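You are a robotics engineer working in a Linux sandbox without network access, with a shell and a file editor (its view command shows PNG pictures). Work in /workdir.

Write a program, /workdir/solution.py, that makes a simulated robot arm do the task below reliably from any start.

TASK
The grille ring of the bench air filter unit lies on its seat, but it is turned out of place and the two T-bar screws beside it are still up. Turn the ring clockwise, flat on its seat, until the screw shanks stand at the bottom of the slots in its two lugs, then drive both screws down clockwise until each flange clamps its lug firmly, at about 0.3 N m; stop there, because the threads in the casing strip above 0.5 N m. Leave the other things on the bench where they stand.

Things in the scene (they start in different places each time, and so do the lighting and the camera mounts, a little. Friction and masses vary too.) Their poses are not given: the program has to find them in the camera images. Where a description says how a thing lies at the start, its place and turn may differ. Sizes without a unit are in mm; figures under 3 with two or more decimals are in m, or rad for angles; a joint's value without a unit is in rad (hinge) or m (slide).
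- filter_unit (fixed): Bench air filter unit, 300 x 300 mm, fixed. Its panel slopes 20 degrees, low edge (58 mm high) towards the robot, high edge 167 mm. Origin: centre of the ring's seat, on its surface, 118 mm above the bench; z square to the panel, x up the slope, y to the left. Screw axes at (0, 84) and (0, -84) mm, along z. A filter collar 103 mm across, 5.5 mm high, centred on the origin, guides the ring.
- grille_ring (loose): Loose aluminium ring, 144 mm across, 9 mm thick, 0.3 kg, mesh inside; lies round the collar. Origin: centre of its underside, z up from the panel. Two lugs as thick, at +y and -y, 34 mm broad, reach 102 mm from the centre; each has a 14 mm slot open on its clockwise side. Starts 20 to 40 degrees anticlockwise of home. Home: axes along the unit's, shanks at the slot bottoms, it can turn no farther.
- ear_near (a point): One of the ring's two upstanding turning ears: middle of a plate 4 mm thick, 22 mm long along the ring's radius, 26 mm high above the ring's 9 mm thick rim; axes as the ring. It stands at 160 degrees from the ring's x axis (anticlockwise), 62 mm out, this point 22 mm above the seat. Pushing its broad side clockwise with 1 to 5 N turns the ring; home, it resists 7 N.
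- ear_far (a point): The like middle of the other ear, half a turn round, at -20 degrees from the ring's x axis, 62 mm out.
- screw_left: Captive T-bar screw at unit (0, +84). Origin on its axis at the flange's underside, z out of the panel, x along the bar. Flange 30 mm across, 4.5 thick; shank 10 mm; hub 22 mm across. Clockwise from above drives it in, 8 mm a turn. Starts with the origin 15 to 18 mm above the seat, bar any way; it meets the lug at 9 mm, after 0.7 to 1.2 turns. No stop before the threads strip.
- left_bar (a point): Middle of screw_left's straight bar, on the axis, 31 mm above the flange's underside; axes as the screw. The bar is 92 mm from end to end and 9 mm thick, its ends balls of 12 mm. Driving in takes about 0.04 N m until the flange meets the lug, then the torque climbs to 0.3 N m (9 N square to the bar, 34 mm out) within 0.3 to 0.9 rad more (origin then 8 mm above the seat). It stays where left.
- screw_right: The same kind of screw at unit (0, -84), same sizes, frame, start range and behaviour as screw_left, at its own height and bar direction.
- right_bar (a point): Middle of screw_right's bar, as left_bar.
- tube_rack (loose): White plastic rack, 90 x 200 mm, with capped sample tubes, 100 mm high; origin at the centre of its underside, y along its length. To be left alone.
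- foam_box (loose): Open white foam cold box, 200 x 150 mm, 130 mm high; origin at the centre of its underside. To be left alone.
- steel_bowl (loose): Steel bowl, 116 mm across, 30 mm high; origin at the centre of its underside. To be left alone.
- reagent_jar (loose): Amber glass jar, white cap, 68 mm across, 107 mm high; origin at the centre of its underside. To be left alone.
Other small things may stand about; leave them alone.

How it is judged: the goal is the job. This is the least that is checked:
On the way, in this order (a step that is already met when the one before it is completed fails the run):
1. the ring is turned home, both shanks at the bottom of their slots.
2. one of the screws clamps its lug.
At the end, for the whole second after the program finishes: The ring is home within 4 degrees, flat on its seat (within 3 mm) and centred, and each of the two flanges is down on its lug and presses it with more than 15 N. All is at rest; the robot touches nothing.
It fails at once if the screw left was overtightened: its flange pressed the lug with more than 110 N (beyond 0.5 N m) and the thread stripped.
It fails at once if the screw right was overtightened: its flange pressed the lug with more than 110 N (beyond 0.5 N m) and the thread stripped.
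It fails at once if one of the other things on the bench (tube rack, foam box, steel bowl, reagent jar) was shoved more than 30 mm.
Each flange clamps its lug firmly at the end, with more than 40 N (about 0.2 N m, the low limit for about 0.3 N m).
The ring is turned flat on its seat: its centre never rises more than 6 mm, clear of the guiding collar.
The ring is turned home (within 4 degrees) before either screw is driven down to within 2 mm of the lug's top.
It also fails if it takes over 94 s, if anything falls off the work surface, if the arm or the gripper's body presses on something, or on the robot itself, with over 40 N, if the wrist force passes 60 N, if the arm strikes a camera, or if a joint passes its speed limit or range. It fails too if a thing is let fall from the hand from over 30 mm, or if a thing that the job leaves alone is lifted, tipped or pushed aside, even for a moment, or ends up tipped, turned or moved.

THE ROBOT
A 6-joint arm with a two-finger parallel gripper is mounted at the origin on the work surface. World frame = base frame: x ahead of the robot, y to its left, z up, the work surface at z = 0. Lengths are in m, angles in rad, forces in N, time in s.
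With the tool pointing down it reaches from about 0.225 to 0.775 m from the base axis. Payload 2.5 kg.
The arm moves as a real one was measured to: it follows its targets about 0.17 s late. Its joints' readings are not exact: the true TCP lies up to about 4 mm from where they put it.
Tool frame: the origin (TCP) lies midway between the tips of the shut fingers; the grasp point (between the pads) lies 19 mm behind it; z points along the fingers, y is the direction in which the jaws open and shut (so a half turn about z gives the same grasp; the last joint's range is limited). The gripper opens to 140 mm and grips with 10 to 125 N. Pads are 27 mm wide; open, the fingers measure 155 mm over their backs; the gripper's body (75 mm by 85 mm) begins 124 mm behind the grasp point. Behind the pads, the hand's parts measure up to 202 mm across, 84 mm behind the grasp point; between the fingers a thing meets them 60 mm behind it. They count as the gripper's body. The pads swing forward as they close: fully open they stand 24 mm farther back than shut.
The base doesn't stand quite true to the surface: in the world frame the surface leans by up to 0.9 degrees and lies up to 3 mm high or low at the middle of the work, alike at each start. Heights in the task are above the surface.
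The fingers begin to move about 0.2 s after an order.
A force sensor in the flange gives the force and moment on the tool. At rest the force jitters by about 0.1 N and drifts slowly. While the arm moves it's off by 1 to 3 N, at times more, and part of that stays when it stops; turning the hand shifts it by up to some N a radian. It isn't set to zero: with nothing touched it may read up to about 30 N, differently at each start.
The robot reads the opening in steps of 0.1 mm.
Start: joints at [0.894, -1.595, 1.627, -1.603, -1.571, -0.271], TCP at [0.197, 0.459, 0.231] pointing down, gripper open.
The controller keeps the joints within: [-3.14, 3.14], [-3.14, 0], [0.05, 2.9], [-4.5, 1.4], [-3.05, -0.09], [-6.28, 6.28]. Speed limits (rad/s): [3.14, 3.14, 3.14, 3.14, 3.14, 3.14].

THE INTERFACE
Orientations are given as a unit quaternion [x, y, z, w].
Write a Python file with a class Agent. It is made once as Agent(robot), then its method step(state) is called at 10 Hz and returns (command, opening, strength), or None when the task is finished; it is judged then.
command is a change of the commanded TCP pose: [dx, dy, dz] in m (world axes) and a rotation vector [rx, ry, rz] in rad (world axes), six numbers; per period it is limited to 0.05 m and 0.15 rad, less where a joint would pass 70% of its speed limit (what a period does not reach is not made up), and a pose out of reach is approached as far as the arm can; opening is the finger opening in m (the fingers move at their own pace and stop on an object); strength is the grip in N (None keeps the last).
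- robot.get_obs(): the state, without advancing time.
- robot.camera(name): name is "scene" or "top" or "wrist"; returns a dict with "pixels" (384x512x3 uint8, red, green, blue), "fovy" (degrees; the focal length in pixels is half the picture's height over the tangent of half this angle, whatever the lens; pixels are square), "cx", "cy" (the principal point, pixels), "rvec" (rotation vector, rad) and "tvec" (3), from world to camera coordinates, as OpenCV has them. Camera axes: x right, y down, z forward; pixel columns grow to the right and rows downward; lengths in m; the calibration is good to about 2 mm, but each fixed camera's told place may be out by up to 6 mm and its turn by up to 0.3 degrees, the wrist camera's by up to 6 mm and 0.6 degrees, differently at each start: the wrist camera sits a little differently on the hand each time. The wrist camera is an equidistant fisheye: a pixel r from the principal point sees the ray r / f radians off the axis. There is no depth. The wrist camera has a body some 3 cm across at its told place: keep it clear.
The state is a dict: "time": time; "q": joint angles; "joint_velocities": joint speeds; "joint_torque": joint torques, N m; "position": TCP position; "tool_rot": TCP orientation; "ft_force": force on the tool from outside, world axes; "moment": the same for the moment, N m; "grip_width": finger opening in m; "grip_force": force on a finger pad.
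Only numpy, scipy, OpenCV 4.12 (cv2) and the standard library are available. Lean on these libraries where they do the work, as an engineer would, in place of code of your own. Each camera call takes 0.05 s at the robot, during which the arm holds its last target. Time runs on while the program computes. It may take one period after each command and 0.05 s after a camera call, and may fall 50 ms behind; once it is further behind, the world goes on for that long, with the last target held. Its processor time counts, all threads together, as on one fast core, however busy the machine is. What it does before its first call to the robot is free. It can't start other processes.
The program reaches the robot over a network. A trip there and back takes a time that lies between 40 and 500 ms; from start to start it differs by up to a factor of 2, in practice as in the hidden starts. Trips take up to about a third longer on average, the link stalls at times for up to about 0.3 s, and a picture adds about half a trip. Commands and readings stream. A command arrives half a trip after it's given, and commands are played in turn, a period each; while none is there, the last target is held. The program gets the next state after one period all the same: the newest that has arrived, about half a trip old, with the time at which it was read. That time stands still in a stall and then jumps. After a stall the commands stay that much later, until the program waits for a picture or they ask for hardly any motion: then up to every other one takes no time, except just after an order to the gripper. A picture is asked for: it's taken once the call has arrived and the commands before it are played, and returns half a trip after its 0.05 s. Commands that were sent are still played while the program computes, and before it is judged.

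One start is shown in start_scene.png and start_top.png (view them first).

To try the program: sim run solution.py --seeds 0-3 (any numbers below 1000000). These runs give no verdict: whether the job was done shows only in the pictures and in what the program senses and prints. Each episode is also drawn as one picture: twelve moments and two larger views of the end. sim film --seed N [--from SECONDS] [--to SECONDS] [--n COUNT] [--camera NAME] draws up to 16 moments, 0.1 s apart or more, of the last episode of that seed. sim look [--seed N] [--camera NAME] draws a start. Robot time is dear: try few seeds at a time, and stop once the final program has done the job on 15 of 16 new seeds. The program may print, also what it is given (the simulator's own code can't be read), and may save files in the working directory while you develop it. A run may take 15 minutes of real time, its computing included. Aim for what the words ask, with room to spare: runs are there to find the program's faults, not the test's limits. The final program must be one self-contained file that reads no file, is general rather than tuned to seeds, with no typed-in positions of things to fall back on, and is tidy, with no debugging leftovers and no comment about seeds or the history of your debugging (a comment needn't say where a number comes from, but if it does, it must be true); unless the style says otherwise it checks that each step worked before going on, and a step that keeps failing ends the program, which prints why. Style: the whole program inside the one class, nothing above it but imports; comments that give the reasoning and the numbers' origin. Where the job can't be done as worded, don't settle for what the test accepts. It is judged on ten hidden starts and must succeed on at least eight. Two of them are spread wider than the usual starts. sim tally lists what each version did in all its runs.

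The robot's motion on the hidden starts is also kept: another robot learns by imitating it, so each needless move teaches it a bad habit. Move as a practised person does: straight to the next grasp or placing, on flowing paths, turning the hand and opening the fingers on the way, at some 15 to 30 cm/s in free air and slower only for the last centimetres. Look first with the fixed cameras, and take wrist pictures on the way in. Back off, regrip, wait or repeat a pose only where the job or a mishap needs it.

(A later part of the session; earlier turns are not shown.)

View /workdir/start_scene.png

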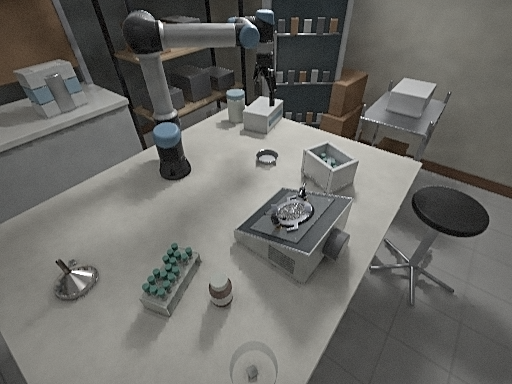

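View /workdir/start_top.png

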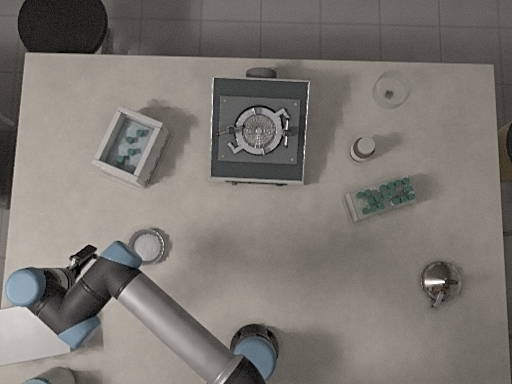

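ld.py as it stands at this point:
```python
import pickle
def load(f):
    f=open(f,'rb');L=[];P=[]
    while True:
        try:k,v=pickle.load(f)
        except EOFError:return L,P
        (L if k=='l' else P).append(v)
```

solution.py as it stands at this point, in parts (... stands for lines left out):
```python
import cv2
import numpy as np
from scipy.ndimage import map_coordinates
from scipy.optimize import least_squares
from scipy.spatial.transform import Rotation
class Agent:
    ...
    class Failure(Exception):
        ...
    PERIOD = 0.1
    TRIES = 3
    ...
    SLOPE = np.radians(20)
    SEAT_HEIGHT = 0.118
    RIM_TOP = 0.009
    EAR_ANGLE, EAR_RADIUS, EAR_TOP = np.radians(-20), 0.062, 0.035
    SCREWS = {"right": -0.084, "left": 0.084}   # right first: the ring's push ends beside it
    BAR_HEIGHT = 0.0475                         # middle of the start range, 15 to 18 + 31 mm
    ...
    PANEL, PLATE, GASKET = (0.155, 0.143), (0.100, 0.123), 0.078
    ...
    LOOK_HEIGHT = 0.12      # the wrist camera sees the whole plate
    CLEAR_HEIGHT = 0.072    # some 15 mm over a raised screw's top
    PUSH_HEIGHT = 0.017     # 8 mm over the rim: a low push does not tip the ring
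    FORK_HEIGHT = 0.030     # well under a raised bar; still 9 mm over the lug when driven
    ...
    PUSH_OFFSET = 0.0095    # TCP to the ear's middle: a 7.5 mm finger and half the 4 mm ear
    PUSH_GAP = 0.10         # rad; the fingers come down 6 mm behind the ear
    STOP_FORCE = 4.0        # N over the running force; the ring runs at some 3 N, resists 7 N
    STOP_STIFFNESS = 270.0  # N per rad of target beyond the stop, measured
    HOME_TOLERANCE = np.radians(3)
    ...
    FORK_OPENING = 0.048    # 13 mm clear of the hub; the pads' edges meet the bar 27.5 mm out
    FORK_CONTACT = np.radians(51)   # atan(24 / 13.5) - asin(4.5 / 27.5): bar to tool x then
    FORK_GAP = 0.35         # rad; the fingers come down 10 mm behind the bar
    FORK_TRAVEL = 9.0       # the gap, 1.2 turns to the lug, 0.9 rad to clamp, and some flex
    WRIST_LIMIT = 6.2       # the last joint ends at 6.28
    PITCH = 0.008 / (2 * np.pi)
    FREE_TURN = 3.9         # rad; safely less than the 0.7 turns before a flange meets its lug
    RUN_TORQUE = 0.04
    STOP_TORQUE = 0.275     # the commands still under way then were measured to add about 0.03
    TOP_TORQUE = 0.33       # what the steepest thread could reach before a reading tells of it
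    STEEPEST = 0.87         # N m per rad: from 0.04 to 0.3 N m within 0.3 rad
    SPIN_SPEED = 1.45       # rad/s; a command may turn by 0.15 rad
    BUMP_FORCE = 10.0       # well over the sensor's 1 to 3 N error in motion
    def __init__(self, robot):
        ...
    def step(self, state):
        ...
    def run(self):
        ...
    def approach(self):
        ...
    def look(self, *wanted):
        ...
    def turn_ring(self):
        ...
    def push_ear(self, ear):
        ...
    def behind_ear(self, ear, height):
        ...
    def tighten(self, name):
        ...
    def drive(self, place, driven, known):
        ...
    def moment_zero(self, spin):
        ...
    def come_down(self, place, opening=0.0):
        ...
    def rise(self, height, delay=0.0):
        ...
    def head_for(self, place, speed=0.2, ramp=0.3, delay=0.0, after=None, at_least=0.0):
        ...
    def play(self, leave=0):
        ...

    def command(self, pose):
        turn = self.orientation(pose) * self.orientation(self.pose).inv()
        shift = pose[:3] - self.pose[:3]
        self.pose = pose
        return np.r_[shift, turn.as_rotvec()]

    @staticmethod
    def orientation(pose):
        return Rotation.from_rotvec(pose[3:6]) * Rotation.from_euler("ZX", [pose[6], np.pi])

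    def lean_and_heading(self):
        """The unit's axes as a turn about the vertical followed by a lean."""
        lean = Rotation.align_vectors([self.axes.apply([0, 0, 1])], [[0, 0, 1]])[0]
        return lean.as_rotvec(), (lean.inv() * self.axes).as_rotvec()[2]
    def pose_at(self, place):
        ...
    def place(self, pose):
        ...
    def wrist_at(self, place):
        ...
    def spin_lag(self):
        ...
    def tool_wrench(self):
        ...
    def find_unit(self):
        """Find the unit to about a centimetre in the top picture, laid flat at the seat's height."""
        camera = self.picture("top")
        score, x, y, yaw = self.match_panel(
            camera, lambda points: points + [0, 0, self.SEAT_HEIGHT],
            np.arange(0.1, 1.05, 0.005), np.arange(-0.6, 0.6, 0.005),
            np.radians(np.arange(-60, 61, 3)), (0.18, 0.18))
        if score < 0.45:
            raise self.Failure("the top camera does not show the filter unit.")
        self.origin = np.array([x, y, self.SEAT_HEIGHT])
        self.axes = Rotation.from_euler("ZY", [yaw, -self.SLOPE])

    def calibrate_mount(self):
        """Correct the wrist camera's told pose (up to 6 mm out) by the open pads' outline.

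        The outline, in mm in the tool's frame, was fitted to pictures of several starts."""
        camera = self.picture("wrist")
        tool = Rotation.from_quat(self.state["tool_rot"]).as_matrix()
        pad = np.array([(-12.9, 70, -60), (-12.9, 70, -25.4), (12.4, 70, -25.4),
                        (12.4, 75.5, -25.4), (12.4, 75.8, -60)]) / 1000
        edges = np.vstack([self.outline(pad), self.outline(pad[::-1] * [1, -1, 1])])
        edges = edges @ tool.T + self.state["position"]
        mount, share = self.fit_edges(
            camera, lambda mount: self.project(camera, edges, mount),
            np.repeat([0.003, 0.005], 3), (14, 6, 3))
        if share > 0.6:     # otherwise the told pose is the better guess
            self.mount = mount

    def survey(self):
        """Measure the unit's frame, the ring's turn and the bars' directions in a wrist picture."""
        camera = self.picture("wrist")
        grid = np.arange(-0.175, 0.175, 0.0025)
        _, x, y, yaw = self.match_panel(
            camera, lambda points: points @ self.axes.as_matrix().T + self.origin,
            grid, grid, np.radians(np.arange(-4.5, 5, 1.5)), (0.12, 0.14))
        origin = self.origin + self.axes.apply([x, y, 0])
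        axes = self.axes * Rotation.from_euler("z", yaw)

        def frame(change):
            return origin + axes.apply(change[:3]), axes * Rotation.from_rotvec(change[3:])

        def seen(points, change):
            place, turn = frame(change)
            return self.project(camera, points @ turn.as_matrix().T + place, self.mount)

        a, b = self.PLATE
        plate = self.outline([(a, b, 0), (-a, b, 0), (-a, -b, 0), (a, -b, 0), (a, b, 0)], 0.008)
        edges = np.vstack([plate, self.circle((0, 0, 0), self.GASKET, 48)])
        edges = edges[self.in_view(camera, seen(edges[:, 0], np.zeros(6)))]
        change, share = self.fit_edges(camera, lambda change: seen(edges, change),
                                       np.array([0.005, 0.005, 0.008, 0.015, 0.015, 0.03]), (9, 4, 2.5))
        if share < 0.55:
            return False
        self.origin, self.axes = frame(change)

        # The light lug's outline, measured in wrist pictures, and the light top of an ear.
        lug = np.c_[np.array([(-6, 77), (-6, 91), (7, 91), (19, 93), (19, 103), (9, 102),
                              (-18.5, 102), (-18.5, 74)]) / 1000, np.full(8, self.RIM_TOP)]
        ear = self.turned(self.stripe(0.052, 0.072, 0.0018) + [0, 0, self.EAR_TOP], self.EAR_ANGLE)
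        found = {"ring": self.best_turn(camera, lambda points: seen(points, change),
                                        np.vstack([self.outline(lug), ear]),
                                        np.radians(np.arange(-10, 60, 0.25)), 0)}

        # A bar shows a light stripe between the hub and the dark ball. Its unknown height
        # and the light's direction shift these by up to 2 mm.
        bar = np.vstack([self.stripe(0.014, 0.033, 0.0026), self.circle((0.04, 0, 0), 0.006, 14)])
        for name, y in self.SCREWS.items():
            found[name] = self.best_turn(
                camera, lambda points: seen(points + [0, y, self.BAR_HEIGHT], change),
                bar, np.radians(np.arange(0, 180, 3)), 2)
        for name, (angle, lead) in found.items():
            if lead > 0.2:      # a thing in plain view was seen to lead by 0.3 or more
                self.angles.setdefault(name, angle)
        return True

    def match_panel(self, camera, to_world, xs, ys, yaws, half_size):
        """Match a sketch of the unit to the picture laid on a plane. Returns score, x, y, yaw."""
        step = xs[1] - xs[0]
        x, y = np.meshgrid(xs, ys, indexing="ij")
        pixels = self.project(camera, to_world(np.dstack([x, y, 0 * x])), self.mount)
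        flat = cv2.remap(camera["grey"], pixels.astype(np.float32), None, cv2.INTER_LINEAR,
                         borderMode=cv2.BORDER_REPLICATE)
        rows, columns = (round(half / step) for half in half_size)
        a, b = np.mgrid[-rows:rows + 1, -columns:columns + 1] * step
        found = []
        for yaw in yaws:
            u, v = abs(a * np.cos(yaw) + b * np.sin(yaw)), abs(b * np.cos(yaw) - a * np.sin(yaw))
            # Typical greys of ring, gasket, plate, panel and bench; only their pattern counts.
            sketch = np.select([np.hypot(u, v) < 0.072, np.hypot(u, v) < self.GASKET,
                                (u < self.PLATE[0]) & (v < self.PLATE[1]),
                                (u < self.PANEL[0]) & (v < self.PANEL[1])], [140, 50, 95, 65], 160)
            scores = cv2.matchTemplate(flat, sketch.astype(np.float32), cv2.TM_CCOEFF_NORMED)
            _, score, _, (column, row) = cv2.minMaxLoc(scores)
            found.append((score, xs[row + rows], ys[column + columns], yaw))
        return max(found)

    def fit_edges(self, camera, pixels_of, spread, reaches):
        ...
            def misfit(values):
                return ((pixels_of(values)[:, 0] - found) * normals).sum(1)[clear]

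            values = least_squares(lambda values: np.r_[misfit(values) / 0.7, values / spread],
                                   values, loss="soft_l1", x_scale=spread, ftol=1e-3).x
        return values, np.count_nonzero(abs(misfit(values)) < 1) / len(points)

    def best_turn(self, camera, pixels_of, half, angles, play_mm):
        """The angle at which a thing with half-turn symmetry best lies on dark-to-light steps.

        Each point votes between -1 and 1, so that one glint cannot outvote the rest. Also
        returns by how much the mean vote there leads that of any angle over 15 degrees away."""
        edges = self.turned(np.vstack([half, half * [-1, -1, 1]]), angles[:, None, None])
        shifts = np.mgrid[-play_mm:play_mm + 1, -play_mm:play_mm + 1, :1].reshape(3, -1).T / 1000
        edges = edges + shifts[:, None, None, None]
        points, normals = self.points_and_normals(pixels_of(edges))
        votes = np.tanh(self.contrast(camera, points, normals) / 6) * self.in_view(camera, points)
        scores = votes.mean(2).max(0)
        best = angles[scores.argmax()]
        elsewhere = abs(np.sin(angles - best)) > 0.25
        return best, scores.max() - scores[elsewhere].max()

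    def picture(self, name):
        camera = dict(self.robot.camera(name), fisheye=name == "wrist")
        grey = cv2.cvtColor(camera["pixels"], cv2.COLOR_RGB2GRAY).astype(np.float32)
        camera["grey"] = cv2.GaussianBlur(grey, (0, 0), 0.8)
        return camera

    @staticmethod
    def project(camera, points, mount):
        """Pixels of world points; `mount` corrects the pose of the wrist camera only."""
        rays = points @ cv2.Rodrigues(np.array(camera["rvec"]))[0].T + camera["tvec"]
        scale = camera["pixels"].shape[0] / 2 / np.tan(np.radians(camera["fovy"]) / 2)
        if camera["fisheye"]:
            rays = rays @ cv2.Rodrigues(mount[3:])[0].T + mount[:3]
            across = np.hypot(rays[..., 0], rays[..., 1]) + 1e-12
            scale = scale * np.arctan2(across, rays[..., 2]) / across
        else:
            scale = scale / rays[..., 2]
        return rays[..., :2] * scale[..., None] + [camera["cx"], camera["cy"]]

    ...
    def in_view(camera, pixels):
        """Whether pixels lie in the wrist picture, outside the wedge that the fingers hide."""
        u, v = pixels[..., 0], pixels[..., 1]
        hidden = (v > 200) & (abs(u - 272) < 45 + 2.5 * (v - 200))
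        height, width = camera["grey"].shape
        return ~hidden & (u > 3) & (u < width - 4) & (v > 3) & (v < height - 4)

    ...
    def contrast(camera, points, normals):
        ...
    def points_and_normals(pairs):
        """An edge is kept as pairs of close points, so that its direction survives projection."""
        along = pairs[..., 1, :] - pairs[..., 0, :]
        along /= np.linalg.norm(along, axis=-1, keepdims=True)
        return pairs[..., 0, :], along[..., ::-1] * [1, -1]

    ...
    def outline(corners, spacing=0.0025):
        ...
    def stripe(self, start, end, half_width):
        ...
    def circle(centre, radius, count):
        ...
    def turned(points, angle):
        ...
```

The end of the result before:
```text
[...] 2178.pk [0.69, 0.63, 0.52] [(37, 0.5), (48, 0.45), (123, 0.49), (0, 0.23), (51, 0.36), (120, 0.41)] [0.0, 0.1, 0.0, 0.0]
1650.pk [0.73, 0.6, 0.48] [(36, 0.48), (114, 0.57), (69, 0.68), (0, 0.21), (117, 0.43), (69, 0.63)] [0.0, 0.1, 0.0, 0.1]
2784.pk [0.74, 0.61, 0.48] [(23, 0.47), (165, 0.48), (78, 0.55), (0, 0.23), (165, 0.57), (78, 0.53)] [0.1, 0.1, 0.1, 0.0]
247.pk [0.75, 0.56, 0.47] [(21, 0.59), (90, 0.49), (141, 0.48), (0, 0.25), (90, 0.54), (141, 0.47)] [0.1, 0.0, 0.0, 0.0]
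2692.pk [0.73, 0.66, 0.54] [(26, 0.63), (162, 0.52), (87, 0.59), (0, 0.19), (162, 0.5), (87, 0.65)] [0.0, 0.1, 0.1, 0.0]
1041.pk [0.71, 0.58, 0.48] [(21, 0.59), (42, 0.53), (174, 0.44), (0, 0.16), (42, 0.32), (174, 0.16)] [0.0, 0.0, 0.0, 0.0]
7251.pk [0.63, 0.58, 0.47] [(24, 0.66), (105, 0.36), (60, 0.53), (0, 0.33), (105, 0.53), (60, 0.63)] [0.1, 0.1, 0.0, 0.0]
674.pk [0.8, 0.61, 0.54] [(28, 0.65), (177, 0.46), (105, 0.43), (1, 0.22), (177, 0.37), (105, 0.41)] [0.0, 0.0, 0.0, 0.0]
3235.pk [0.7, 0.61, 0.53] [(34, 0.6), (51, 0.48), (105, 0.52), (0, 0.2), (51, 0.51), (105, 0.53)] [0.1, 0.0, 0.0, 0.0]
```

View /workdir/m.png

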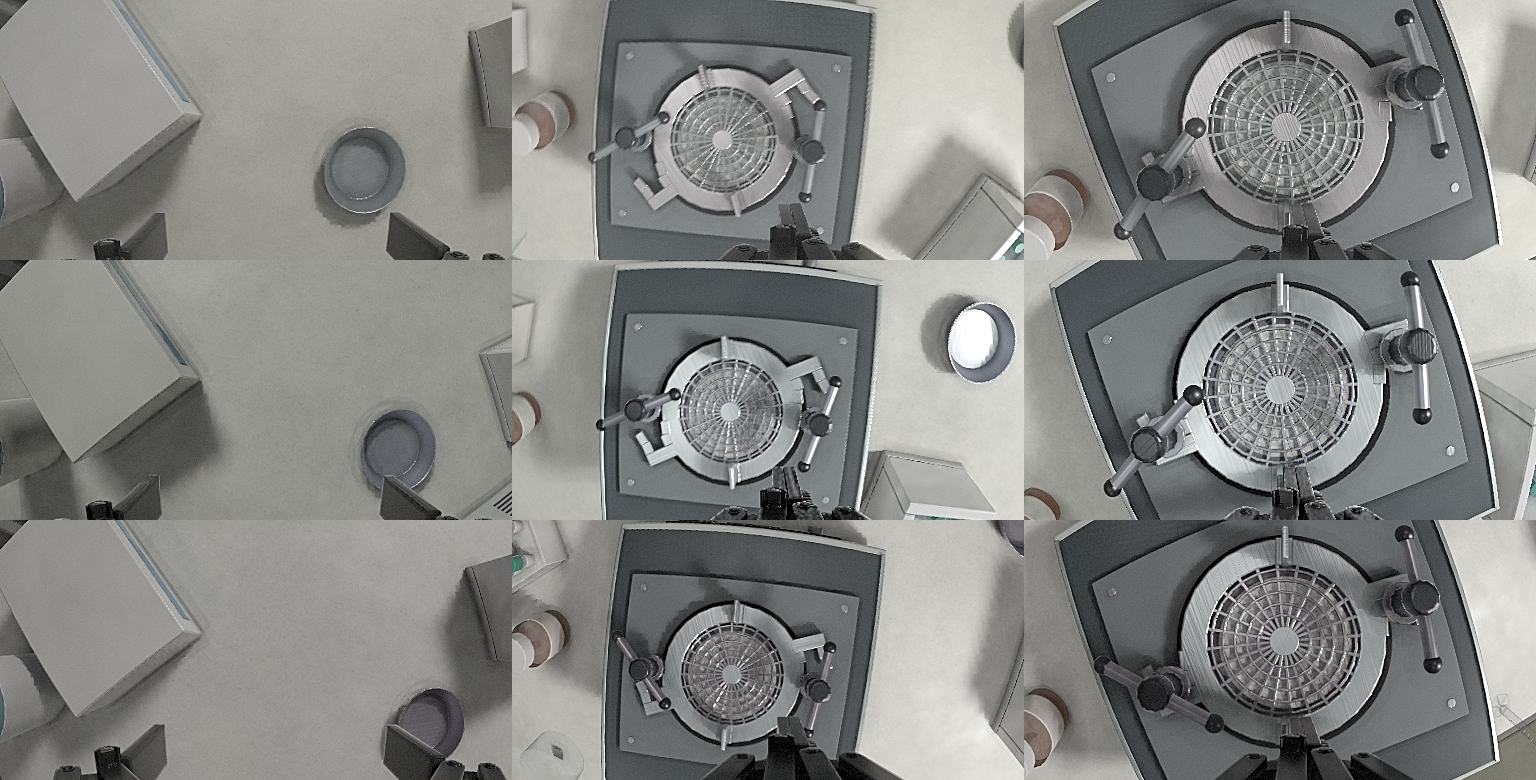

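```bash
cd /workdir; python3 - <<'E'
s=open('solution.py').read()
def rep(a,b):
    global s
    assert s.count(a)==1,a
    s=s.replace(a,b)
def between(a,b,new):
    global s
    i=s.index(a);j=s.index(b);s=s[:i]+new+s[j:]
between("    def survey(self)","    def match_panel",'''    def survey(self):
        """Measure the unit's frame in a wrist picture, and the angles that are not yet known."""
        camera = self.picture("wrist")
        if not self.fit_frame(camera):
            return False
        # The light lug's outline in mm, measured in wrist pictures, and the light top of an ear.
        lug = [(-6, 77), (-6, 91), (7, 91), (19, 93), (19, 103), (9, 102), (-18.5, 102), (-18.5, 74)]
        lug = self.outline([(x / 1000, y / 1000, self.RIM_TOP) for x, y in lug])
        ear = self.turned(self.stripe(0.052, 0.072, 0.0018) + [0, 0, self.EAR_TOP], self.EAR_ANGLE)
        searches = {"ring": (np.vstack([lug, ear]), (0, 0, 0), np.arange(-10, 60, 0.25), 0)}
        # A bar shows a light stripe between the hub and the dark ball. Its unknown height and
        # the light's direction shift these by up to 2 mm.
        bar = np.vstack([self.stripe(0.014, 0.033, 0.0026), self.circle((0.04, 0, 0), 0.006, 14)])
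        for name, y in self.SCREWS.items():
            searches[name] = (bar, (0, y, self.BAR_HEIGHT), np.arange(0, 180, 3), 2)
        for name, search in searches.items():
            if name not in self.angles:
                angle, lead = self.best_turn(camera, *search)
                if lead > 0.2:      # things in plain view were measured to lead by 0.3 or more
                    self.angles[name] = angle
        return True

    def fit_frame(self, camera):
        """Refine the unit's frame by the edges of the plate and the gasket. False if they don't fit."""
        grid = np.arange(-0.175, 0.175, 0.0025)
        _, x, y, yaw = self.match_panel(camera, self.origin, self.axes, grid, grid,
                                        np.radians(np.arange(-4.5, 5, 1.5)), (0.12, 0.14))
        origin = self.origin + self.axes.apply([x, y, 0])
        axes = self.axes * Rotation.from_euler("z", yaw)

        def frame(change):
            return origin + axes.apply(change[:3]), axes * Rotation.from_rotvec(change[3:])

        a, b = self.PLATE
        plate = self.outline([(a, b, 0), (-a, b, 0), (-a, -b, 0), (a, -b, 0), (a, b, 0)], 0.008)
        edges = np.vstack([plate, self.circle((0, 0, 0), self.GASKET, 48)])
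        edges = edges[self.in_view(camera, self.project(camera, edges[:, 0], origin, axes))]
        change, share = self.fit_edges(
            camera, lambda change: self.project(camera, edges, *frame(change)),
            np.array([0.005, 0.005, 0.008, 0.015, 0.015, 0.03]), (9, 4, 2.5))
        if share < 0.55:    # a good fit was measured at 0.8 or more
            return False
        self.origin, self.axes = frame(change)
        return True

''')
rep("def match_panel(self, camera, to_world, xs","def match_panel(self, camera, origin, axes, xs")
rep('"""Match a sketch of the unit to the picture laid on a plane. Returns score, x, y, yaw."""','"""Match a sketch of the unit to the picture laid on a frame\'s xy plane.\n\n        Returns the best score with its x, y and yaw in that frame."""')
rep("self.project(camera, to_world(np.dstack([x, y, 0 * x])), self.mount)","self.project(camera, np.dstack([x, y, 0 * x]), origin, axes)")
rep("camera, lambda points: points + [0, 0, self.SEAT_HEIGHT],","camera, np.array([0, 0, self.SEAT_HEIGHT]), Rotation.identity(),")
rep("        if score < 0.45:","        if score < 0.4:     # the unit was measured at about 0.6 to 0.8")
rep('''        tool = Rotation.from_quat(self.state["tool_rot"]).as_matrix()
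''','''        tool = self.state["position"], Rotation.from_quat(self.state["tool_rot"])
''')
rep('''        edges = edges @ tool.T + self.state["position"]
''','')
rep("self.project(camera, edges, mount),","self.project(camera, edges, *tool, mount),")
rep("def best_turn(self, camera, pixels_of, half, angles, play_mm):","def best_turn(self, camera, half, centre, degrees, play_mm):")
rep('''        Each point votes''','''        `half` is half of its edges, about `centre` in the unit's frame, which may be `play_mm` off.
        Each point votes''')
rep("        edges = self.turned(np.vstack([half,","        angles = np.radians(degrees)\n        edges = self.turned(np.vstack([half,")
rep("edges = edges + shifts[:, None, None, None]","edges = edges + (shifts + centre)[:, None, None, None]")
rep("self.points_and_normals(pixels_of(edges))","self.points_and_normals(self.project(camera, edges, self.origin, self.axes))")
between("    @staticmethod\n    def project","        rays = points @",'''    def project(self, camera, points, origin, axes, mount=None):
        """The pixels of points given in a frame. `mount` is a trial value for the wrist camera's."""
        mount = self.mount if mount is None else mount
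        points = points @ axes.as_matrix().T + origin
''')
rep('''        """Whether pixels lie in the wrist picture, outside the wedge that the fingers hide."""''','''        """Whether pixels lie in the wrist picture, outside the wedge that the fingers hide.

        The wedge was read off pictures with the fingers shut, and widened."""''')
rep('''so that its direction survives projection."""''','''so that its direction survives projection.

        The normal points to the left of the way from the first to the second: the lighter side."""''')
open('solution.py','w').write(s)
E
cat > off4.py <<'E'
import glob,numpy as np,cv2
from ld import load
from solution import Agent
from scipy.spatial.transform import Rotation as R
class Rb:
    def camera(s,n): return s.c
class A(Agent):
    def match_panel(s,*a):
        r=super().match_panel(*a);s.m.append(np.round(r,2));return r
seen=set()
for f in sorted(glob.glob('data/r*'))[::-1]:
    k=f.split('_')[1]
    if k in seen: continue
    seen.add(k);L,P=load(f);r=Rb();a=A(r);a.m=[];a.state=L[0][0]
    r.c=P[0][1];a.find_unit();r.c=P[1][1];a.calibrate_mount();r.c=P[2][1];a.survey();o=a.origin;print(k,a.m[0],(o*1e3).round(1),{k:round(np.degrees(v),1) for k,v in a.angles.items()},end=' ')
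    r.c=dict(P[0][1]);c=a.picture('top');u=a.project(c,np.zeros((1,3)),a.origin,a.axes)[0].astype(int);im=r.c['pixels'].copy();im[max(u[1]-75,0):u[1]+75,u[0]-70:u[0]+70]=np.median(im[200:300,300:400],axis=(0,1));r.c['pixels']=im
    try:a.find_unit()
    except Exception: pass
    print('without unit',a.m[-1])
E
python3 off4.py; cat solution.py; awk 'length>100' solution.py | wc -l
```

```text
2950.pk [ 0.58  0.58  0.15 -0.16] [574.8 143.1 116.9] {'ring': np.float64(22.8), 'right': np.float64(63.0), 'left': np.float64(57.0)} without unit [0.43 0.5  0.02 1.05]
4525.pk [ 0.77  0.52 -0.05 -0.21] [522.7 -49.4 121. ] {'ring': np.float64(23.8), 'right': np.float64(93.0), 'left': np.float64(51.0)} without unit [ 0.41  0.51  0.37 -0.42]
2888.pk [ 0.69  0.56 -0.    0.16] [542.5  -4.  119.7] {'ring': np.float64(38.8), 'right': np.float64(120.0), 'left': np.float64(177.0)} without unit [0.42 0.64 0.06 0.  ]
257.pk [0.72 0.51 0.07 0.16] [509.1  73.2 118.2] {'ring': np.float64(27.8), 'right': np.float64(114.0), 'left': np.float64(165.0)} without unit [ 0.41  0.59 -0.08  1.05]
2178.pk [ 0.69  0.52  0.05 -0.16] [518.3  46.4 118.1] {'ring': np.float64(36.8), 'right': np.float64(48.0), 'left': np.float64(123.0)} without unit [0.4  0.59 0.2  1.05]
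1650.pk [ 0.73  0.56  0.   -0.1 ] [559.    8.2 118.1] {'ring': np.float64(36.2), 'right': np.float64(114.0), 'left': np.float64(69.0)} without unit [ 0.4   0.56 -0.36  0.31]
2784.pk [0.74 0.59 0.01 0.05] [584.2  16.2 119. ] {'ring': np.float64(23.2), 'right': np.float64(165.0), 'left': np.float64(78.0)} without unit [ 0.38  0.56 -0.34  0.84]
247.pk [ 0.75  0.64  0.02 -0.21] [629.9  15.4 118.3] {'ring': np.float64(21.2), 'right': np.float64(90.0), 'left': np.float64(141.0)} without unit [ 0.38  0.58 -0.33  0.84]
2692.pk [ 0.73  0.52 -0.04 -0.05] [510.6 -39.8 119.6] {'ring': np.float64(26.5), 'right': np.float64(162.0), 'left': np.float64(87.0)} without unit [ 0.46  0.54 -0.39  0.  ]
1041.pk [ 0.71  0.62 -0.07 -0.1 ] [620.4 -65.2 119.3] {'ring': np.float64(21.0), 'right': np.float64(42.0), 'left': np.float64(174.0)} without unit [0.48 0.72 0.01 0.  ]
7251.pk [ 0.63  0.61  0.11 -0.21] [611.7 112.2 116.3] {'ring': np.float64(23.8), 'right': np.float64(105.0), 'left': np.float64(60.0)} without unit [ 0.38  0.64 -0.06  1.05]
674.pk [ 0.8   0.56 -0.01  0.21] [556.5 -14.5 117.8] {'ring': np.float64(28.0), 'right': np.float64(177.0), 'left': np.float64(105.0)} without unit [0.51 0.65 0.07 0.  ]
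3235.pk [ 0.7   0.54 -0.12 -0.26] [ 533.5 -120.   120. ] {'ring': np.float64(34.5), 'right': np.float64(51.0), 'left': np.float64(105.0)} without unit [ 0.51  0.63 -0.04  0.  ]
import cv2
import numpy as np
from scipy.ndimage import map_coordinates
from scipy.optimize import least_squares
from scipy.spatial.transform import Rotation


class Agent:
    """Turns the grille ring home and clamps it with the two T-bar screws.

    The top camera finds the unit; a wrist picture on the way in gives its exact pose, the
    ring's turn and the bars' directions. The shut fingers push the far ear round to the stop.
    Then the half-open fingers straddle each screw's hub like a fork and the last joint spins
    the bar. Nothing is gripped, so a millimetre or two off the axis does not bind, and the
    wrist's moment about the tool axis is the screw's torque.

    Angles in the unit's frame count anticlockwise about its z. "Spin" is the direction of the
    tool's x axis in that frame, not wrapped, with the tool square to the panel.
    """

    class Failure(Exception):
        """A step that cannot be completed; the message says why."""

    PERIOD = 0.1
    TRIES = 3

    # Sizes from the task's description.
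    SLOPE = np.radians(20)
    SEAT_HEIGHT = 0.118
    RIM_TOP = 0.009
    EAR_ANGLE, EAR_RADIUS, EAR_TOP = np.radians(-20), 0.062, 0.035
    SCREWS = {"right": -0.084, "left": 0.084}   # right first: the ring's push ends beside it
    BAR_HEIGHT = 0.0475                         # middle of the start range, 15 to 18 + 31 mm
    # Sizes measured in wrist pictures: half sides of the dark panel and of the lighter plate
    # on it, and the radius of the black gasket under the ring.
    PANEL, PLATE, GASKET = (0.155, 0.143), (0.100, 0.123), 0.078

    # Heights of the TCP above the seat.
    LOOK_HEIGHT = 0.12      # the wrist camera sees the whole plate
    CLEAR_HEIGHT = 0.072    # some 15 mm over a raised screw's top
    PUSH_HEIGHT = 0.017     # 8 mm over the rim: a low push does not tip the ring
    FORK_HEIGHT = 0.030     # well under a raised bar; still 9 mm over the lug when driven

    # Pushing the ring.
    PUSH_OFFSET = 0.0095    # TCP to the ear's middle: a 7.5 mm finger and half the 4 mm ear
    PUSH_GAP = 0.10         # rad; the fingers come down 6 mm behind the ear
    STOP_FORCE = 4.0        # N over the running force; the ring runs at some 3 N, resists 7 N
    STOP_STIFFNESS = 270.0  # N per rad of target beyond the stop, measured
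    HOME_TOLERANCE = np.radians(3)

    # Driving the screws.
    FORK_OPENING = 0.048    # 13 mm clear of the hub; the pads' edges meet the bar 27.5 mm out
    FORK_CONTACT = np.radians(51)   # atan(24 / 13.5) - asin(4.5 / 27.5): bar to tool x then
    FORK_GAP = 0.35         # rad; the fingers come down 10 mm behind the bar
    FORK_TRAVEL = 9.0       # the gap, 1.2 turns to the lug, 0.9 rad to clamp, and some flex
    WRIST_LIMIT = 6.2       # the last joint ends at 6.28
    PITCH = 0.008 / (2 * np.pi)
    FREE_TURN = 3.9         # rad; safely less than the 0.7 turns before a flange meets its lug
    RUN_TORQUE = 0.04
    STOP_TORQUE = 0.275     # the commands still under way then were measured to add about 0.03
    TOP_TORQUE = 0.33       # what the steepest thread could reach before a reading tells of it
    STEEPEST = 0.87         # N m per rad: from 0.04 to 0.3 N m within 0.3 rad

    SPIN_SPEED = 1.45       # rad/s; a command may turn by 0.15 rad
    BUMP_FORCE = 10.0       # well over the sensor's 1 to 3 N error in motion

    def __init__(self, robot):
        self.robot = robot
        self.state = None
        self.opening = 0.14
        # The commanded pose: position, the tool axis' lean as a rotation vector, and the
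        # heading of the tool's x axis. Straight lines in these seven numbers are smooth moves.
        self.pose = None
        self.queue = np.zeros((0, 7))       # its planned changes, one row a period
        self.mount = np.zeros(6)            # correction of the wrist camera's told pose
        self.origin = self.axes = None      # the unit's frame
        self.angles = {}                    # the ring's turn and the bars' directions, if known
        self.zeros = []                     # (spin, the moment read there at no torque)
        self.job = self.run()

    def step(self, state):
        self.state = state
        command = next(self.job, None)
        return None if command is None else (command, self.opening, 125.0)

    # ------------------------------------------------------------------ the job

    def run(self):
        x_axis = Rotation.from_quat(self.state["tool_rot"]).apply([1, 0, 0])
        self.pose = np.r_[self.state["position"], 0, 0, 0, np.arctan2(x_axis[1], x_axis[0])]
        try:
            self.find_unit()
            self.calibrate_mount()
            yield from self.approach()
            yield from self.turn_ring()
            for name in self.SCREWS:
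                yield from self.tighten(name)
            print("Done: the ring is home and both screws are clamped.")
        except self.Failure as failure:
            print("Stopped:", failure)
        if self.axes is not None:
            self.rise(self.CLEAR_HEIGHT + 0.02)
            yield from self.play()

    def approach(self):
        """Fly to above the far ear, shutting the fingers, and survey the unit on arrival.

        The far ear is taken because the camera then hangs over the ring's middle, and the last
        joint is already wound back most of the way that the first screw needs."""
        self.opening = 0.0
        ear = self.EAR_ANGLE + np.radians(30) + self.PUSH_GAP   # middle of the start range
        # Base and hand both turn; 2.6 s keeps the last joint under 70% of its speed limit.
        self.head_for(self.behind_ear(ear, self.LOOK_HEIGHT), speed=0.28, ramp=0.5, at_least=2.6)
        yield from self.play(leave=2)
        yield from self.look("ring", *self.SCREWS)

    def look(self, *wanted):
        """Survey until the wanted angles are known, from a new viewpoint if a picture won't do."""
        for attempt in range(self.TRIES + 1):
            if attempt:
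                self.rise(self.CLEAR_HEIGHT)
                viewpoint = self.behind_ear(0.4 * (2 - attempt), self.LOOK_HEIGHT)
                self.head_for(viewpoint, after=-0.2)
                yield from self.play()
            if self.survey() and all(name in self.angles for name in wanted):
                return
        raise self.Failure(f"the wrist camera cannot make out: {', '.join(wanted)}.")

    def turn_ring(self):
        for _ in range(self.TRIES):
            ear = self.EAR_ANGLE + self.angles.pop("ring") + self.PUSH_GAP
            felt_home = False
            if (yield from self.come_down(self.behind_ear(ear, self.PUSH_HEIGHT))):
                felt_home, ear = yield from self.push_ear(ear)
                # Ease off by 4 mm, so that the rising finger does not drag the ear up.
                self.head_for(self.behind_ear(ear + 0.065, self.PUSH_HEIGHT), ramp=0.1)
            self.rise(self.CLEAR_HEIGHT, delay=0.1)
            if felt_home:
                # A picture while the hand turns about anyway. At home the screws hide most of
                # the lugs, so only a clear sight of the ring elsewhere overrules the touch.
                yield from self.play(leave=len(self.queue) - 2)
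                self.survey()
                if abs(self.angles.get("ring", 0)) < self.HOME_TOLERANCE:
                    print("The ring is home.")
                    return
            else:
                yield from self.play()
                yield from self.look("ring")
        raise self.Failure("the ring does not go home.")

    def push_ear(self, ear):
        """Push the ear clockwise until it resists. Returns whether that is at home, and the angle.

        The hand runs freely to 1 mm short of home. From there the target leads the newest
        reading by no more than would build up 7 N over the running force against the stop."""
        zero, contact = self.tool_wrench()[0][1], ear - self.PUSH_GAP
        running, extras, speed = [3.0], [0.0], 0.0
        for _ in range(200):
            force = self.tool_wrench()[0][1] - zero
            reached = ear + self.spin_lag()
            off_home = reached - self.EAR_ANGLE
            on_the_way = off_home > 0.06
            if on_the_way and reached < contact - 0.03:
                running.append(force)
            # Only the latest running force will do: the sensor's zero shifts as the hand turns.
            extras.append(force - np.median(running[-5:]))
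            # On the way only a real jam stops the push, not a rough spot.
            if np.mean(extras[-2:]) > self.STOP_FORCE * (2 if on_the_way else 1):
                flex = force / self.STOP_STIFFNESS
                return off_home + flex < self.HOME_TOLERANCE, ear
            if off_home < -0.13:    # 8 mm past home: the finger has missed the ear
                break
            free = 4 * (ear - self.EAR_ANGLE - 0.02)
            lead = (self.STOP_FORCE + 3 - max(extras[-1], 0)) / self.STOP_STIFFNESS
            feeling = (lead - (reached - ear)) / self.PERIOD
            speed = np.clip(max(free, feeling), 0, min(speed + 0.25, 0.8))
            ear -= speed * self.PERIOD
            yield self.command(self.pose_at(self.behind_ear(ear, self.PUSH_HEIGHT)))
        return False, ear

    def behind_ear(self, ear, height):
        """The place (x, y, z, spin) where a shut finger's back lies against an ear at this angle."""
        x, y, _ = self.turned(np.array([self.EAR_RADIUS, self.PUSH_OFFSET, 0]), ear)
        return np.array([x, y, height, ear + np.pi])

    def tighten(self, name):
        driven = known = 0.0
        for _ in range(self.TRIES):
            spin = self.angles.pop(name) - self.FORK_CONTACT + self.FORK_GAP
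            place = np.array([0, self.SCREWS[name], self.FORK_HEIGHT, spin])
            # The fork fits every half turn: take the least wound-back fit from which the last
            # joint can do the whole screw in one go.
            excess = self.wrist_at(place) + self.FORK_TRAVEL - self.WRIST_LIMIT
            place[3] += np.pi * np.ceil(excess / np.pi)
            torque = 0.0
            if (yield from self.come_down(place, self.FORK_OPENING)):
                torque, turn = yield from self.drive(place, driven, known)
                driven += turn
                # Turning back frees the bar before the fingers rise along it.
                self.head_for(self.place(self.pose) + [0, 0, 0, 0.2], ramp=0.1)
            self.rise(self.CLEAR_HEIGHT, delay=0.1)
            # A resistance before the flange can have reached the lug is a jam, not a clamp.
            if driven > self.FREE_TURN:
                if torque >= self.STOP_TORQUE:
                    print(f"The {name} screw is tight after {driven / (2 * np.pi):.2f} turns "
                          f"(stopped on reading {torque:.2f} N m).")
                    return
                known = max(known, torque)
            self.head_for(self.behind_ear(0, self.LOOK_HEIGHT), after=-0.2)
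            yield from self.play()
            yield from self.look(name)
        raise self.Failure(f"the {name} screw does not clamp its lug.")

    def drive(self, place, driven, known):
        """Spin the fork until the screw is tight. Returns the torque and the bar's turn.

        Readings are old and the arm follows late, so the target never leads the angle of the
        newest reading by more than the steepest thread needs to get from that reading's torque
        to TOP_TORQUE. This holds for any delay or stall of the link.
        `driven` and `known` are the turn made and the torque met in earlier tries."""
        free = self.FORK_GAP + self.FREE_TURN - driven
        travel = min(self.FORK_TRAVEL, self.WRIST_LIMIT - self.state["q"][5] - self.spin_lag())
        turn = speed = 0.0
        pending, torques = [], []
        for _ in range(350):
            lag = self.spin_lag()
            angle, moment = turn - lag, -self.tool_wrench()[1][2]
            spin = place[3] - angle
            # While the flange cannot have reached the lug, the torque is known and a reading
            # shows the sensor's zero. It is held back for 0.25 rad, so that a jam stands out.
            if angle < self.FORK_GAP:
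                pending.append((spin, moment))
            elif angle < free:
                pending.append((spin, moment - self.RUN_TORQUE))
            while pending and (pending[0][0] > spin + 0.25 or angle < 0.05):
                self.zeros.append(pending.pop(0))
            torques.append(moment - self.moment_zero(spin))
            torque = np.mean(torques[-3:])      # single readings scatter by 0.01 N m
            if torque >= self.STOP_TORQUE or angle > travel - 0.02:
                break
            # Readings under 0.07 N m count alike, which keeps their noise out of the speed.
< truncated lines 255-310 >
...      """Lay a move to a place over those already planned, so that they blend.

        It starts `delay` from now or, if given, `after` the end of the planned ones."""
        change = self.pose_at(place) - self.pose - self.queue.sum(0)
        turn = np.linalg.norm(change[3:])
        time = max(np.linalg.norm(change[:3]) / speed, turn / self.SPIN_SPEED, at_least - ramp)
        # Two box filters in a row make a trapezoid of speed.
        profile = np.convolve(np.ones(max(int(np.ceil(time / self.PERIOD)), 1)),
                              np.ones(round(ramp / self.PERIOD)))
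        if after is not None:
            delay = max(len(self.queue) * self.PERIOD + after, 0)
        start = round(delay / self.PERIOD)
        end = start + len(profile)
        self.queue = np.pad(self.queue, ((0, max(end - len(self.queue), 0)), (0, 0)))
        self.queue[start:end] += np.outer(profile / profile.sum(), change)

    def play(self, leave=0):
        """Send the planned moves, all but their last `leave` periods."""
        while len(self.queue) > max(leave, 0):
            change, self.queue = self.queue[0], self.queue[1:]
            yield self.command(self.pose + change)

    def command(self, pose):
        turn = self.orientation(pose) * self.orientation(self.pose).inv()
        shift = pose[:3] - self.pose[:3]
        self.pose = pose
        return np.r_[shift, turn.as_rotvec()]

    @staticmethod
    def orientation(pose):
        return Rotation.from_rotvec(pose[3:6]) * Rotation.from_euler("ZX", [pose[6], np.pi])

    def lean_and_heading(self):
        """The unit's axes as a turn about the vertical followed by a lean."""
        lean = Rotation.align_vectors([self.axes.apply([0, 0, 1])], [[0, 0, 1]])[0]
        return lean.as_rotvec(), (lean.inv() * self.axes).as_rotvec()[2]

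    def pose_at(self, place):
        """The commanded pose for a place (x, y, z, spin) in the unit's frame."""
        lean, heading = self.lean_and_heading()
        return np.r_[self.origin + self.axes.apply(place[:3]), lean, heading + place[3]]

    def place(self, pose):
        return np.r_[self.axes.inv().apply(pose[:3] - self.origin),
                     pose[6] - self.lean_and_heading()[1]]

    def wrist_at(self, place):
        """About where the last joint will stand at a place.

        It rises with clockwise spin, and with the base's swing to the left, which is judged at
        the wrist, some 0.3 m behind the TCP."""
        pose, back = self.pose_at(place), self.axes.apply([0, 0, 0.3])
        here, there = self.state["position"] + back, pose[:3] + back
        swing = np.arctan2(there[1], there[0]) - np.arctan2(here[1], here[0])
        return self.state["q"][5] + self.spin_lag() + self.pose[6] - pose[6] + swing

    def spin_lag(self):
        """How far clockwise the commanded spin is ahead of the newest reading."""
        tool = Rotation.from_quat(self.state["tool_rot"])
        return (tool.inv() * self.orientation(self.pose)).as_rotvec()[2]

    def tool_wrench(self):
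        """Force and moment in the tool's axes, in which the sensor's offset stays put."""
        to_tool = Rotation.from_quat(self.state["tool_rot"]).inv()
        return to_tool.apply(self.state["ft_force"]), to_tool.apply(self.state["moment"])

    # ------------------------------------------------------------------ seeing

    def find_unit(self):
        """Find the unit to about a centimetre in the top picture, laid flat at the seat's height."""
        camera = self.picture("top")
        score, x, y, yaw = self.match_panel(
            camera, np.array([0, 0, self.SEAT_HEIGHT]), Rotation.identity(),
            np.arange(0.1, 1.05, 0.005), np.arange(-0.6, 0.6, 0.005),
            np.radians(np.arange(-60, 61, 3)), (0.18, 0.18))
        if score < 0.4:     # the unit was measured at about 0.6 to 0.8
            raise self.Failure("the top camera does not show the filter unit.")
        self.origin = np.array([x, y, self.SEAT_HEIGHT])
        self.axes = Rotation.from_euler("ZY", [yaw, -self.SLOPE])

    def calibrate_mount(self):
        """Correct the wrist camera's told pose (up to 6 mm out) by the open pads' outline.

        The outline, in mm in the tool's frame, was fitted to pictures of several starts."""
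        camera = self.picture("wrist")
        tool = self.state["position"], Rotation.from_quat(self.state["tool_rot"])
        pad = np.array([(-12.9, 70, -60), (-12.9, 70, -25.4), (12.4, 70, -25.4),
                        (12.4, 75.5, -25.4), (12.4, 75.8, -60)]) / 1000
        edges = np.vstack([self.outline(pad), self.outline(pad[::-1] * [1, -1, 1])])
        mount, share = self.fit_edges(
            camera, lambda mount: self.project(camera, edges, *tool, mount),
            np.repeat([0.003, 0.005], 3), (14, 6, 3))
        if share > 0.6:     # otherwise the told pose is the better guess
            self.mount = mount

    def survey(self):
        """Measure the unit's frame in a wrist picture, and the angles that are not yet known."""
        camera = self.picture("wrist")
        if not self.fit_frame(camera):
            return False
        # The light lug's outline in mm, measured in wrist pictures, and the light top of an ear.
        lug = [(-6, 77), (-6, 91), (7, 91), (19, 93), (19, 103), (9, 102), (-18.5, 102), (-18.5, 74)]
        lug = self.outline([(x / 1000, y / 1000, self.RIM_TOP) for x, y in lug])
        ear = self.turned(self.stripe(0.052, 0.072, 0.0018) + [0, 0, self.EAR_TOP], self.EAR_ANGLE)
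        searches = {"ring": (np.vstack([lug, ear]), (0, 0, 0), np.arange(-10, 60, 0.25), 0)}
        # A bar shows a light stripe between the hub and the dark ball. Its unknown height and
        # the light's direction shift these by up to 2 mm.
        bar = np.vstack([self.stripe(0.014, 0.033, 0.0026), self.circle((0.04, 0, 0), 0.006, 14)])
        for name, y in self.SCREWS.items():
            searches[name] = (bar, (0, y, self.BAR_HEIGHT), np.arange(0, 180, 3), 2)
        for name, search in searches.items():
            if name not in self.angles:
                angle, lead = self.best_turn(camera, *search)
                if lead > 0.2:      # things in plain view were measured to lead by 0.3 or more
                    self.angles[name] = angle
        return True

    def fit_frame(self, camera):
        """Refine the unit's frame by the edges of the plate and the gasket. False if they don't fit."""
        grid = np.arange(-0.175, 0.175, 0.0025)
        _, x, y, yaw = self.match_panel(camera, self.origin, self.axes, grid, grid,
                                        np.radians(np.arange(-4.5, 5, 1.5)), (0.12, 0.14))
        origin = self.origin + self.axes.apply([x, y, 0])
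        axes = self.axes * Rotation.from_euler("z", yaw)

        def frame(change):
            return origin + axes.apply(change[:3]), axes * Rotation.from_rotvec(change[3:])

        a, b = self.PLATE
        plate = self.outline([(a, b, 0), (-a, b, 0), (-a, -b, 0), (a, -b, 0), (a, b, 0)], 0.008)
        edges = np.vstack([plate, self.circle((0, 0, 0), self.GASKET, 48)])
        edges = edges[self.in_view(camera, self.project(camera, edges[:, 0], origin, axes))]
        change, share = self.fit_edges(
            camera, lambda change: self.project(camera, edges, *frame(change)),
            np.array([0.005, 0.005, 0.008, 0.015, 0.015, 0.03]), (9, 4, 2.5))
        if share < 0.55:    # a good fit was measured at 0.8 or more
            return False
        self.origin, self.axes = frame(change)
        return True

    def match_panel(self, camera, origin, axes, xs, ys, yaws, half_size):
        """Match a sketch of the unit to the picture laid on a frame's xy plane.

        Returns the best score with its x, y and yaw in that frame."""
        step = xs[1] - xs[0]
        x, y = np.meshgrid(xs, ys, indexing="ij")
        pixels = self.project(camera, np.dstack([x, y, 0 * x]), origin, axes)
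        flat = cv2.remap(camera["grey"], pixels.astype(np.float32), None, cv2.INTER_LINEAR,
                         borderMode=cv2.BORDER_REPLICATE)
        rows, columns = (round(half / step) for half in half_size)
        a, b = np.mgrid[-rows:rows + 1, -columns:columns + 1] * step
        found = []
        for yaw in yaws:
            u, v = abs(a * np.cos(yaw) + b * np.sin(yaw)), abs(b * np.cos(yaw) - a * np.sin(yaw))
            # Typical greys of ring, gasket, plate, panel and bench; only their pattern counts.
            sketch = np.select([np.hypot(u, v) < 0.072, np.hypot(u, v) < self.GASKET,
                                (u < self.PLATE[0]) & (v < self.PLATE[1]),
                                (u < self.PANEL[0]) & (v < self.PANEL[1])], [140, 50, 95, 65], 160)
            scores = cv2.matchTemplate(flat, sketch.astype(np.float32), cv2.TM_CCOEFF_NORMED)
            _, score, _, (column, row) = cv2.minMaxLoc(scores)
            found.append((score, xs[row + rows], ys[column + columns], yaw))
        return max(found)

    def fit_edges(self, camera, pixels_of, spread, reaches):
        """Fit parameters, near zero within `spread`, so that model edges lie on dark-to-light steps.

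        Each round looks `reach` pixels to both sides. Also returns the share of points that fit."""
        values = np.zeros(len(spread))
        for reach in reaches:
            points, normals = self.points_and_normals(pixels_of(values))
            tried = points[:, None] + normals[:, None] * np.arange(-reach, reach + 0.1, 0.25)[:, None]
            steps = self.contrast(camera, tried, normals[:, None])
            found = tried[np.arange(len(tried)), steps.argmax(1)]
            clear = steps.max(1) > 3    # grey levels; less is noise

            def misfit(values):
                return ((pixels_of(values)[:, 0] - found) * normals).sum(1)[clear]

            values = least_squares(lambda values: np.r_[misfit(values) / 0.7, values / spread],
                                   values, loss="soft_l1", x_scale=spread, ftol=1e-3).x
        return values, np.count_nonzero(abs(misfit(values)) < 1) / len(points)

    def best_turn(self, camera, half, centre, degrees, play_mm):
        """The angle at which a thing with half-turn symmetry best lies on dark-to-light steps.

        `half` is half of its edges, about `centre` in the unit's frame, which may be `play_mm` off.
        Each point votes between -1 and 1, so that one glint cannot outvote the rest. Also
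        returns by how much the mean vote there leads that of any angle over 15 degrees away."""
        angles = np.radians(degrees)
        edges = self.turned(np.vstack([half, half * [-1, -1, 1]]), angles[:, None, None])
        shifts = np.mgrid[-play_mm:play_mm + 1, -play_mm:play_mm + 1, :1].reshape(3, -1).T / 1000
        edges = edges + (shifts + centre)[:, None, None, None]
        points, normals = self.points_and_normals(self.project(camera, edges, self.origin, self.axes))
        votes = np.tanh(self.contrast(camera, points, normals) / 6) * self.in_view(camera, points)
        scores = votes.mean(2).max(0)
        best = angles[scores.argmax()]
        elsewhere = abs(np.sin(angles - best)) > 0.25
        return best, scores.max() - scores[elsewhere].max()

    def picture(self, name):
        camera = dict(self.robot.camera(name), fisheye=name == "wrist")
        grey = cv2.cvtColor(camera["pixels"], cv2.COLOR_RGB2GRAY).astype(np.float32)
        camera["grey"] = cv2.GaussianBlur(grey, (0, 0), 0.8)
        return camera

    def project(self, camera, points, origin, axes, mount=None):
        """The pixels of points given in a frame. `mount` is a trial value for the wrist camera's."""
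        mount = self.mount if mount is None else mount
        points = points @ axes.as_matrix().T + origin
        rays = points @ cv2.Rodrigues(np.array(camera["rvec"]))[0].T + camera["tvec"]
        scale = camera["pixels"].shape[0] / 2 / np.tan(np.radians(camera["fovy"]) / 2)
        if camera["fisheye"]:
            rays = rays @ cv2.Rodrigues(mount[3:])[0].T + mount[:3]
            across = np.hypot(rays[..., 0], rays[..., 1]) + 1e-12
            scale = scale * np.arctan2(across, rays[..., 2]) / across
        else:
            scale = scale / rays[..., 2]
        return rays[..., :2] * scale[..., None] + [camera["cx"], camera["cy"]]

    @staticmethod
    def in_view(camera, pixels):
        """Whether pixels lie in the wrist picture, outside the wedge that the fingers hide.

        The wedge was read off pictures with the fingers shut, and widened."""
        u, v = pixels[..., 0], pixels[..., 1]
        hidden = (v > 200) & (abs(u - 272) < 45 + 2.5 * (v - 200))
        height, width = camera["grey"].shape
        return ~hidden & (u > 3) & (u < width - 4) & (v > 3) & (v < height - 4)

    @staticmethod
    def contrast(camera, points, normals):
        """The rise in grey level across each point, along its normal."""
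        ahead, behind = (map_coordinates(camera["grey"], [side[..., 1], side[..., 0]],
                                         order=1, mode="nearest")
                         for side in (points + 0.75 * normals, points - 0.75 * normals))
        return ahead - behind

    @staticmethod
    def points_and_normals(pairs):
        """An edge is kept as pairs of close points, so that its direction survives projection.

        The normal points to the left of the way from the first to the second: the lighter side."""
        along = pairs[..., 1, :] - pairs[..., 0, :]
        along /= np.linalg.norm(along, axis=-1, keepdims=True)
        return pairs[..., 0, :], along[..., ::-1] * [1, -1]

    @staticmethod
    def outline(corners, spacing=0.0025):
        """Edge pairs along a chain of straight lines, sparing the corners."""
        pairs = []
        for start, end in zip(np.array(corners[:-1]), np.array(corners[1:])):
            count = max(round(np.linalg.norm(end - start) / spacing), 3)
            shares = np.linspace(0.1, 0.9, count)[:, None] + [0, 0.01]
            pairs.append(start + shares[..., None] * (end - start))
        return np.vstack(pairs)

    def stripe(self, start, end, half_width):
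        """Edge pairs along both sides of a light stripe on the x axis."""
        side = self.outline([(start, -half_width, 0), (end, -half_width, 0)])
        return np.vstack([side, side[:, ::-1] * [1, -1, 1]])

    @staticmethod
    def circle(centre, radius, count):
        """Edge pairs round a level circle; seen from above, the normals point outwards."""
        angles = -np.linspace(0, 2 * np.pi, count, endpoint=False)[:, None] - [0, 0.01]
        return centre + radius * np.dstack([np.cos(angles), np.sin(angles), 0 * angles])

    @staticmethod
    def turned(points, angle):
        """Points turned about z; the angle may be an array that broadcasts with them."""
        x, y, z = np.moveaxis(points, -1, 0)
        cos, sin = np.cos(angle), np.sin(angle)
        return np.stack(np.broadcast_arrays(x * cos - y * sin, x * sin + y * cos, z), axis=-1)
9
```

```bash
cd /workdir; cat > off5.py <<'E'
import glob,numpy as np,cv2
from ld import load
from solution import Agent
from scipy.spatial.transform import Rotation as R
D={}
for f in sorted(glob.glob('data/r*')): D[f.split('_')[1]]=load(f)[1]
class Rb:
    def camera(s,n): return s.c
def go(c,sig,half,log,clip=None):
    a=Agent(None);xs=np.arange(.1,1.05,.005);ys=np.arange(-.6,.6,.005);x,y=np.meshgrid(xs,ys,indexing='ij')
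    flat=cv2.remap(c['grey'],a.project(c,np.dstack([x,y,0*x]),np.array([0,0,.118]),R.identity()).astype('f'),None,cv2.INTER_LINEAR,borderMode=cv2.BORDER_REPLICATE)
    def hp(i):
        i=np.log(i+10) if log else i
        return cv2.GaussianBlur(i,(0,0),1)-cv2.GaussianBlur(i,(0,0),sig) if sig else i
    n=round(half/.005);A,B=np.mgrid[-n:n+1,-n:n+1]*.005;S=[];fl=hp(flat)
    for yaw in np.radians(np.arange(-60,61,3)):
        u,v=abs(A*np.cos(yaw)+B*np.sin(yaw)),abs(B*np.cos(yaw)-A*np.sin(yaw))
        sk=np.select([np.hypot(u,v)<.072,np.hypot(u,v)<.078,(u<.1)&(v<.123),(u<.155)&(v<.143)],[140,50,95,65],160).astype('f')
        S.append(cv2.matchTemplate(fl,hp(sk),cv2.TM_CCOEFF_NORMED))
    S=np.array(S);k,i,j=np.unravel_index(S.argmax(),S.shape);b=S.max();S[:,max(i-10,0):i+10,max(j-10,0):j+10]=0
    return b,S.max(),xs[i+n],ys[j+n],k*3-60
for sig,half,log in [(0,.18,0),(0,.18,1),(6,.18,0),(6,.18,1),(4,.18,1),(10,.18,1),(4,.2,1)]:
    o=[]
    for k,P in D.items():
        r=Rb();r.c=P[0][1];g=go(Agent(r).picture('top'),sig,half,log);t=P[3][3];o.append([g[0],g[1],np.hypot(g[2]-t[0],g[3]-t[1])*1e3,abs(g[4]-R.from_quat(P[3][4]).as_euler('ZYX',degrees=True)[0])])
    o=np.array(o);print(sig,half,log,'min true %.2f max false %.2f min gap %.2f maxerr %.0f mm %.1f deg'%(o[:,0].min(),o[:,1].max(),(o[:,0]-o[:,1]).min(),o[:,2].max(),o[:,3].max()))
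E
python3 off5.py
```

```text
0 0.18 0 min true 0.58 max false 0.45 min gap 0.20 maxerr 13 mm 1.6 deg
0 0.18 1 min true 0.61 max false 0.43 min gap 0.24 maxerr 13 mm 1.6 deg
6 0.18 0 min true 0.49 max false 0.39 min gap 0.18 maxerr 13 mm 1.4 deg
6 0.18 1 min true 0.54 max false 0.37 min gap 0.20 maxerr 13 mm 1.4 deg
4 0.18 1 min true 0.50 max false 0.39 min gap 0.20 maxerr 13 mm 1.6 deg
10 0.18 1 min true 0.61 max false 0.41 min gap 0.23 maxerr 13 mm 1.4 deg
4 0.2 1 min true 0.51 max false 0.37 min gap 0.23 maxerr 13 mm 1.6 deg
```

```bash
cd /workdir; python3 - <<'E'
import numpy as np,cv2
from ld import load
from solution import Agent
from scipy.spatial.transform import Rotation as R
ims=[]
for f in ('r224137_2950','r223700_7251','r224135_4525'):
    L,P=load(f'data/{f}.pk');a=Agent(None);c=dict(P[0][1]);o=P[3][3];yaw=R.from_quat(P[3][4]).as_euler('ZYX')[0]
    x,y=np.meshgrid(*[np.linspace(.25,-.25,501)]*2,indexing='ij')
    im=cv2.remap(c['pixels'],a.project(c,np.dstack([x,y,0*x]),o,R.from_euler('z',yaw)).astype('f'),None,cv2.INTER_CUBIC)
    cv2.rectangle(im,(250-143,250-155),(250+143,250+155),(0,0,255));cv2.rectangle(im,(250-123,150),(250+123,350),(0,0,255));ims.append(im)
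cv2.imwrite('m.png',np.hstack(ims))
E
```

View /workdir/m.png

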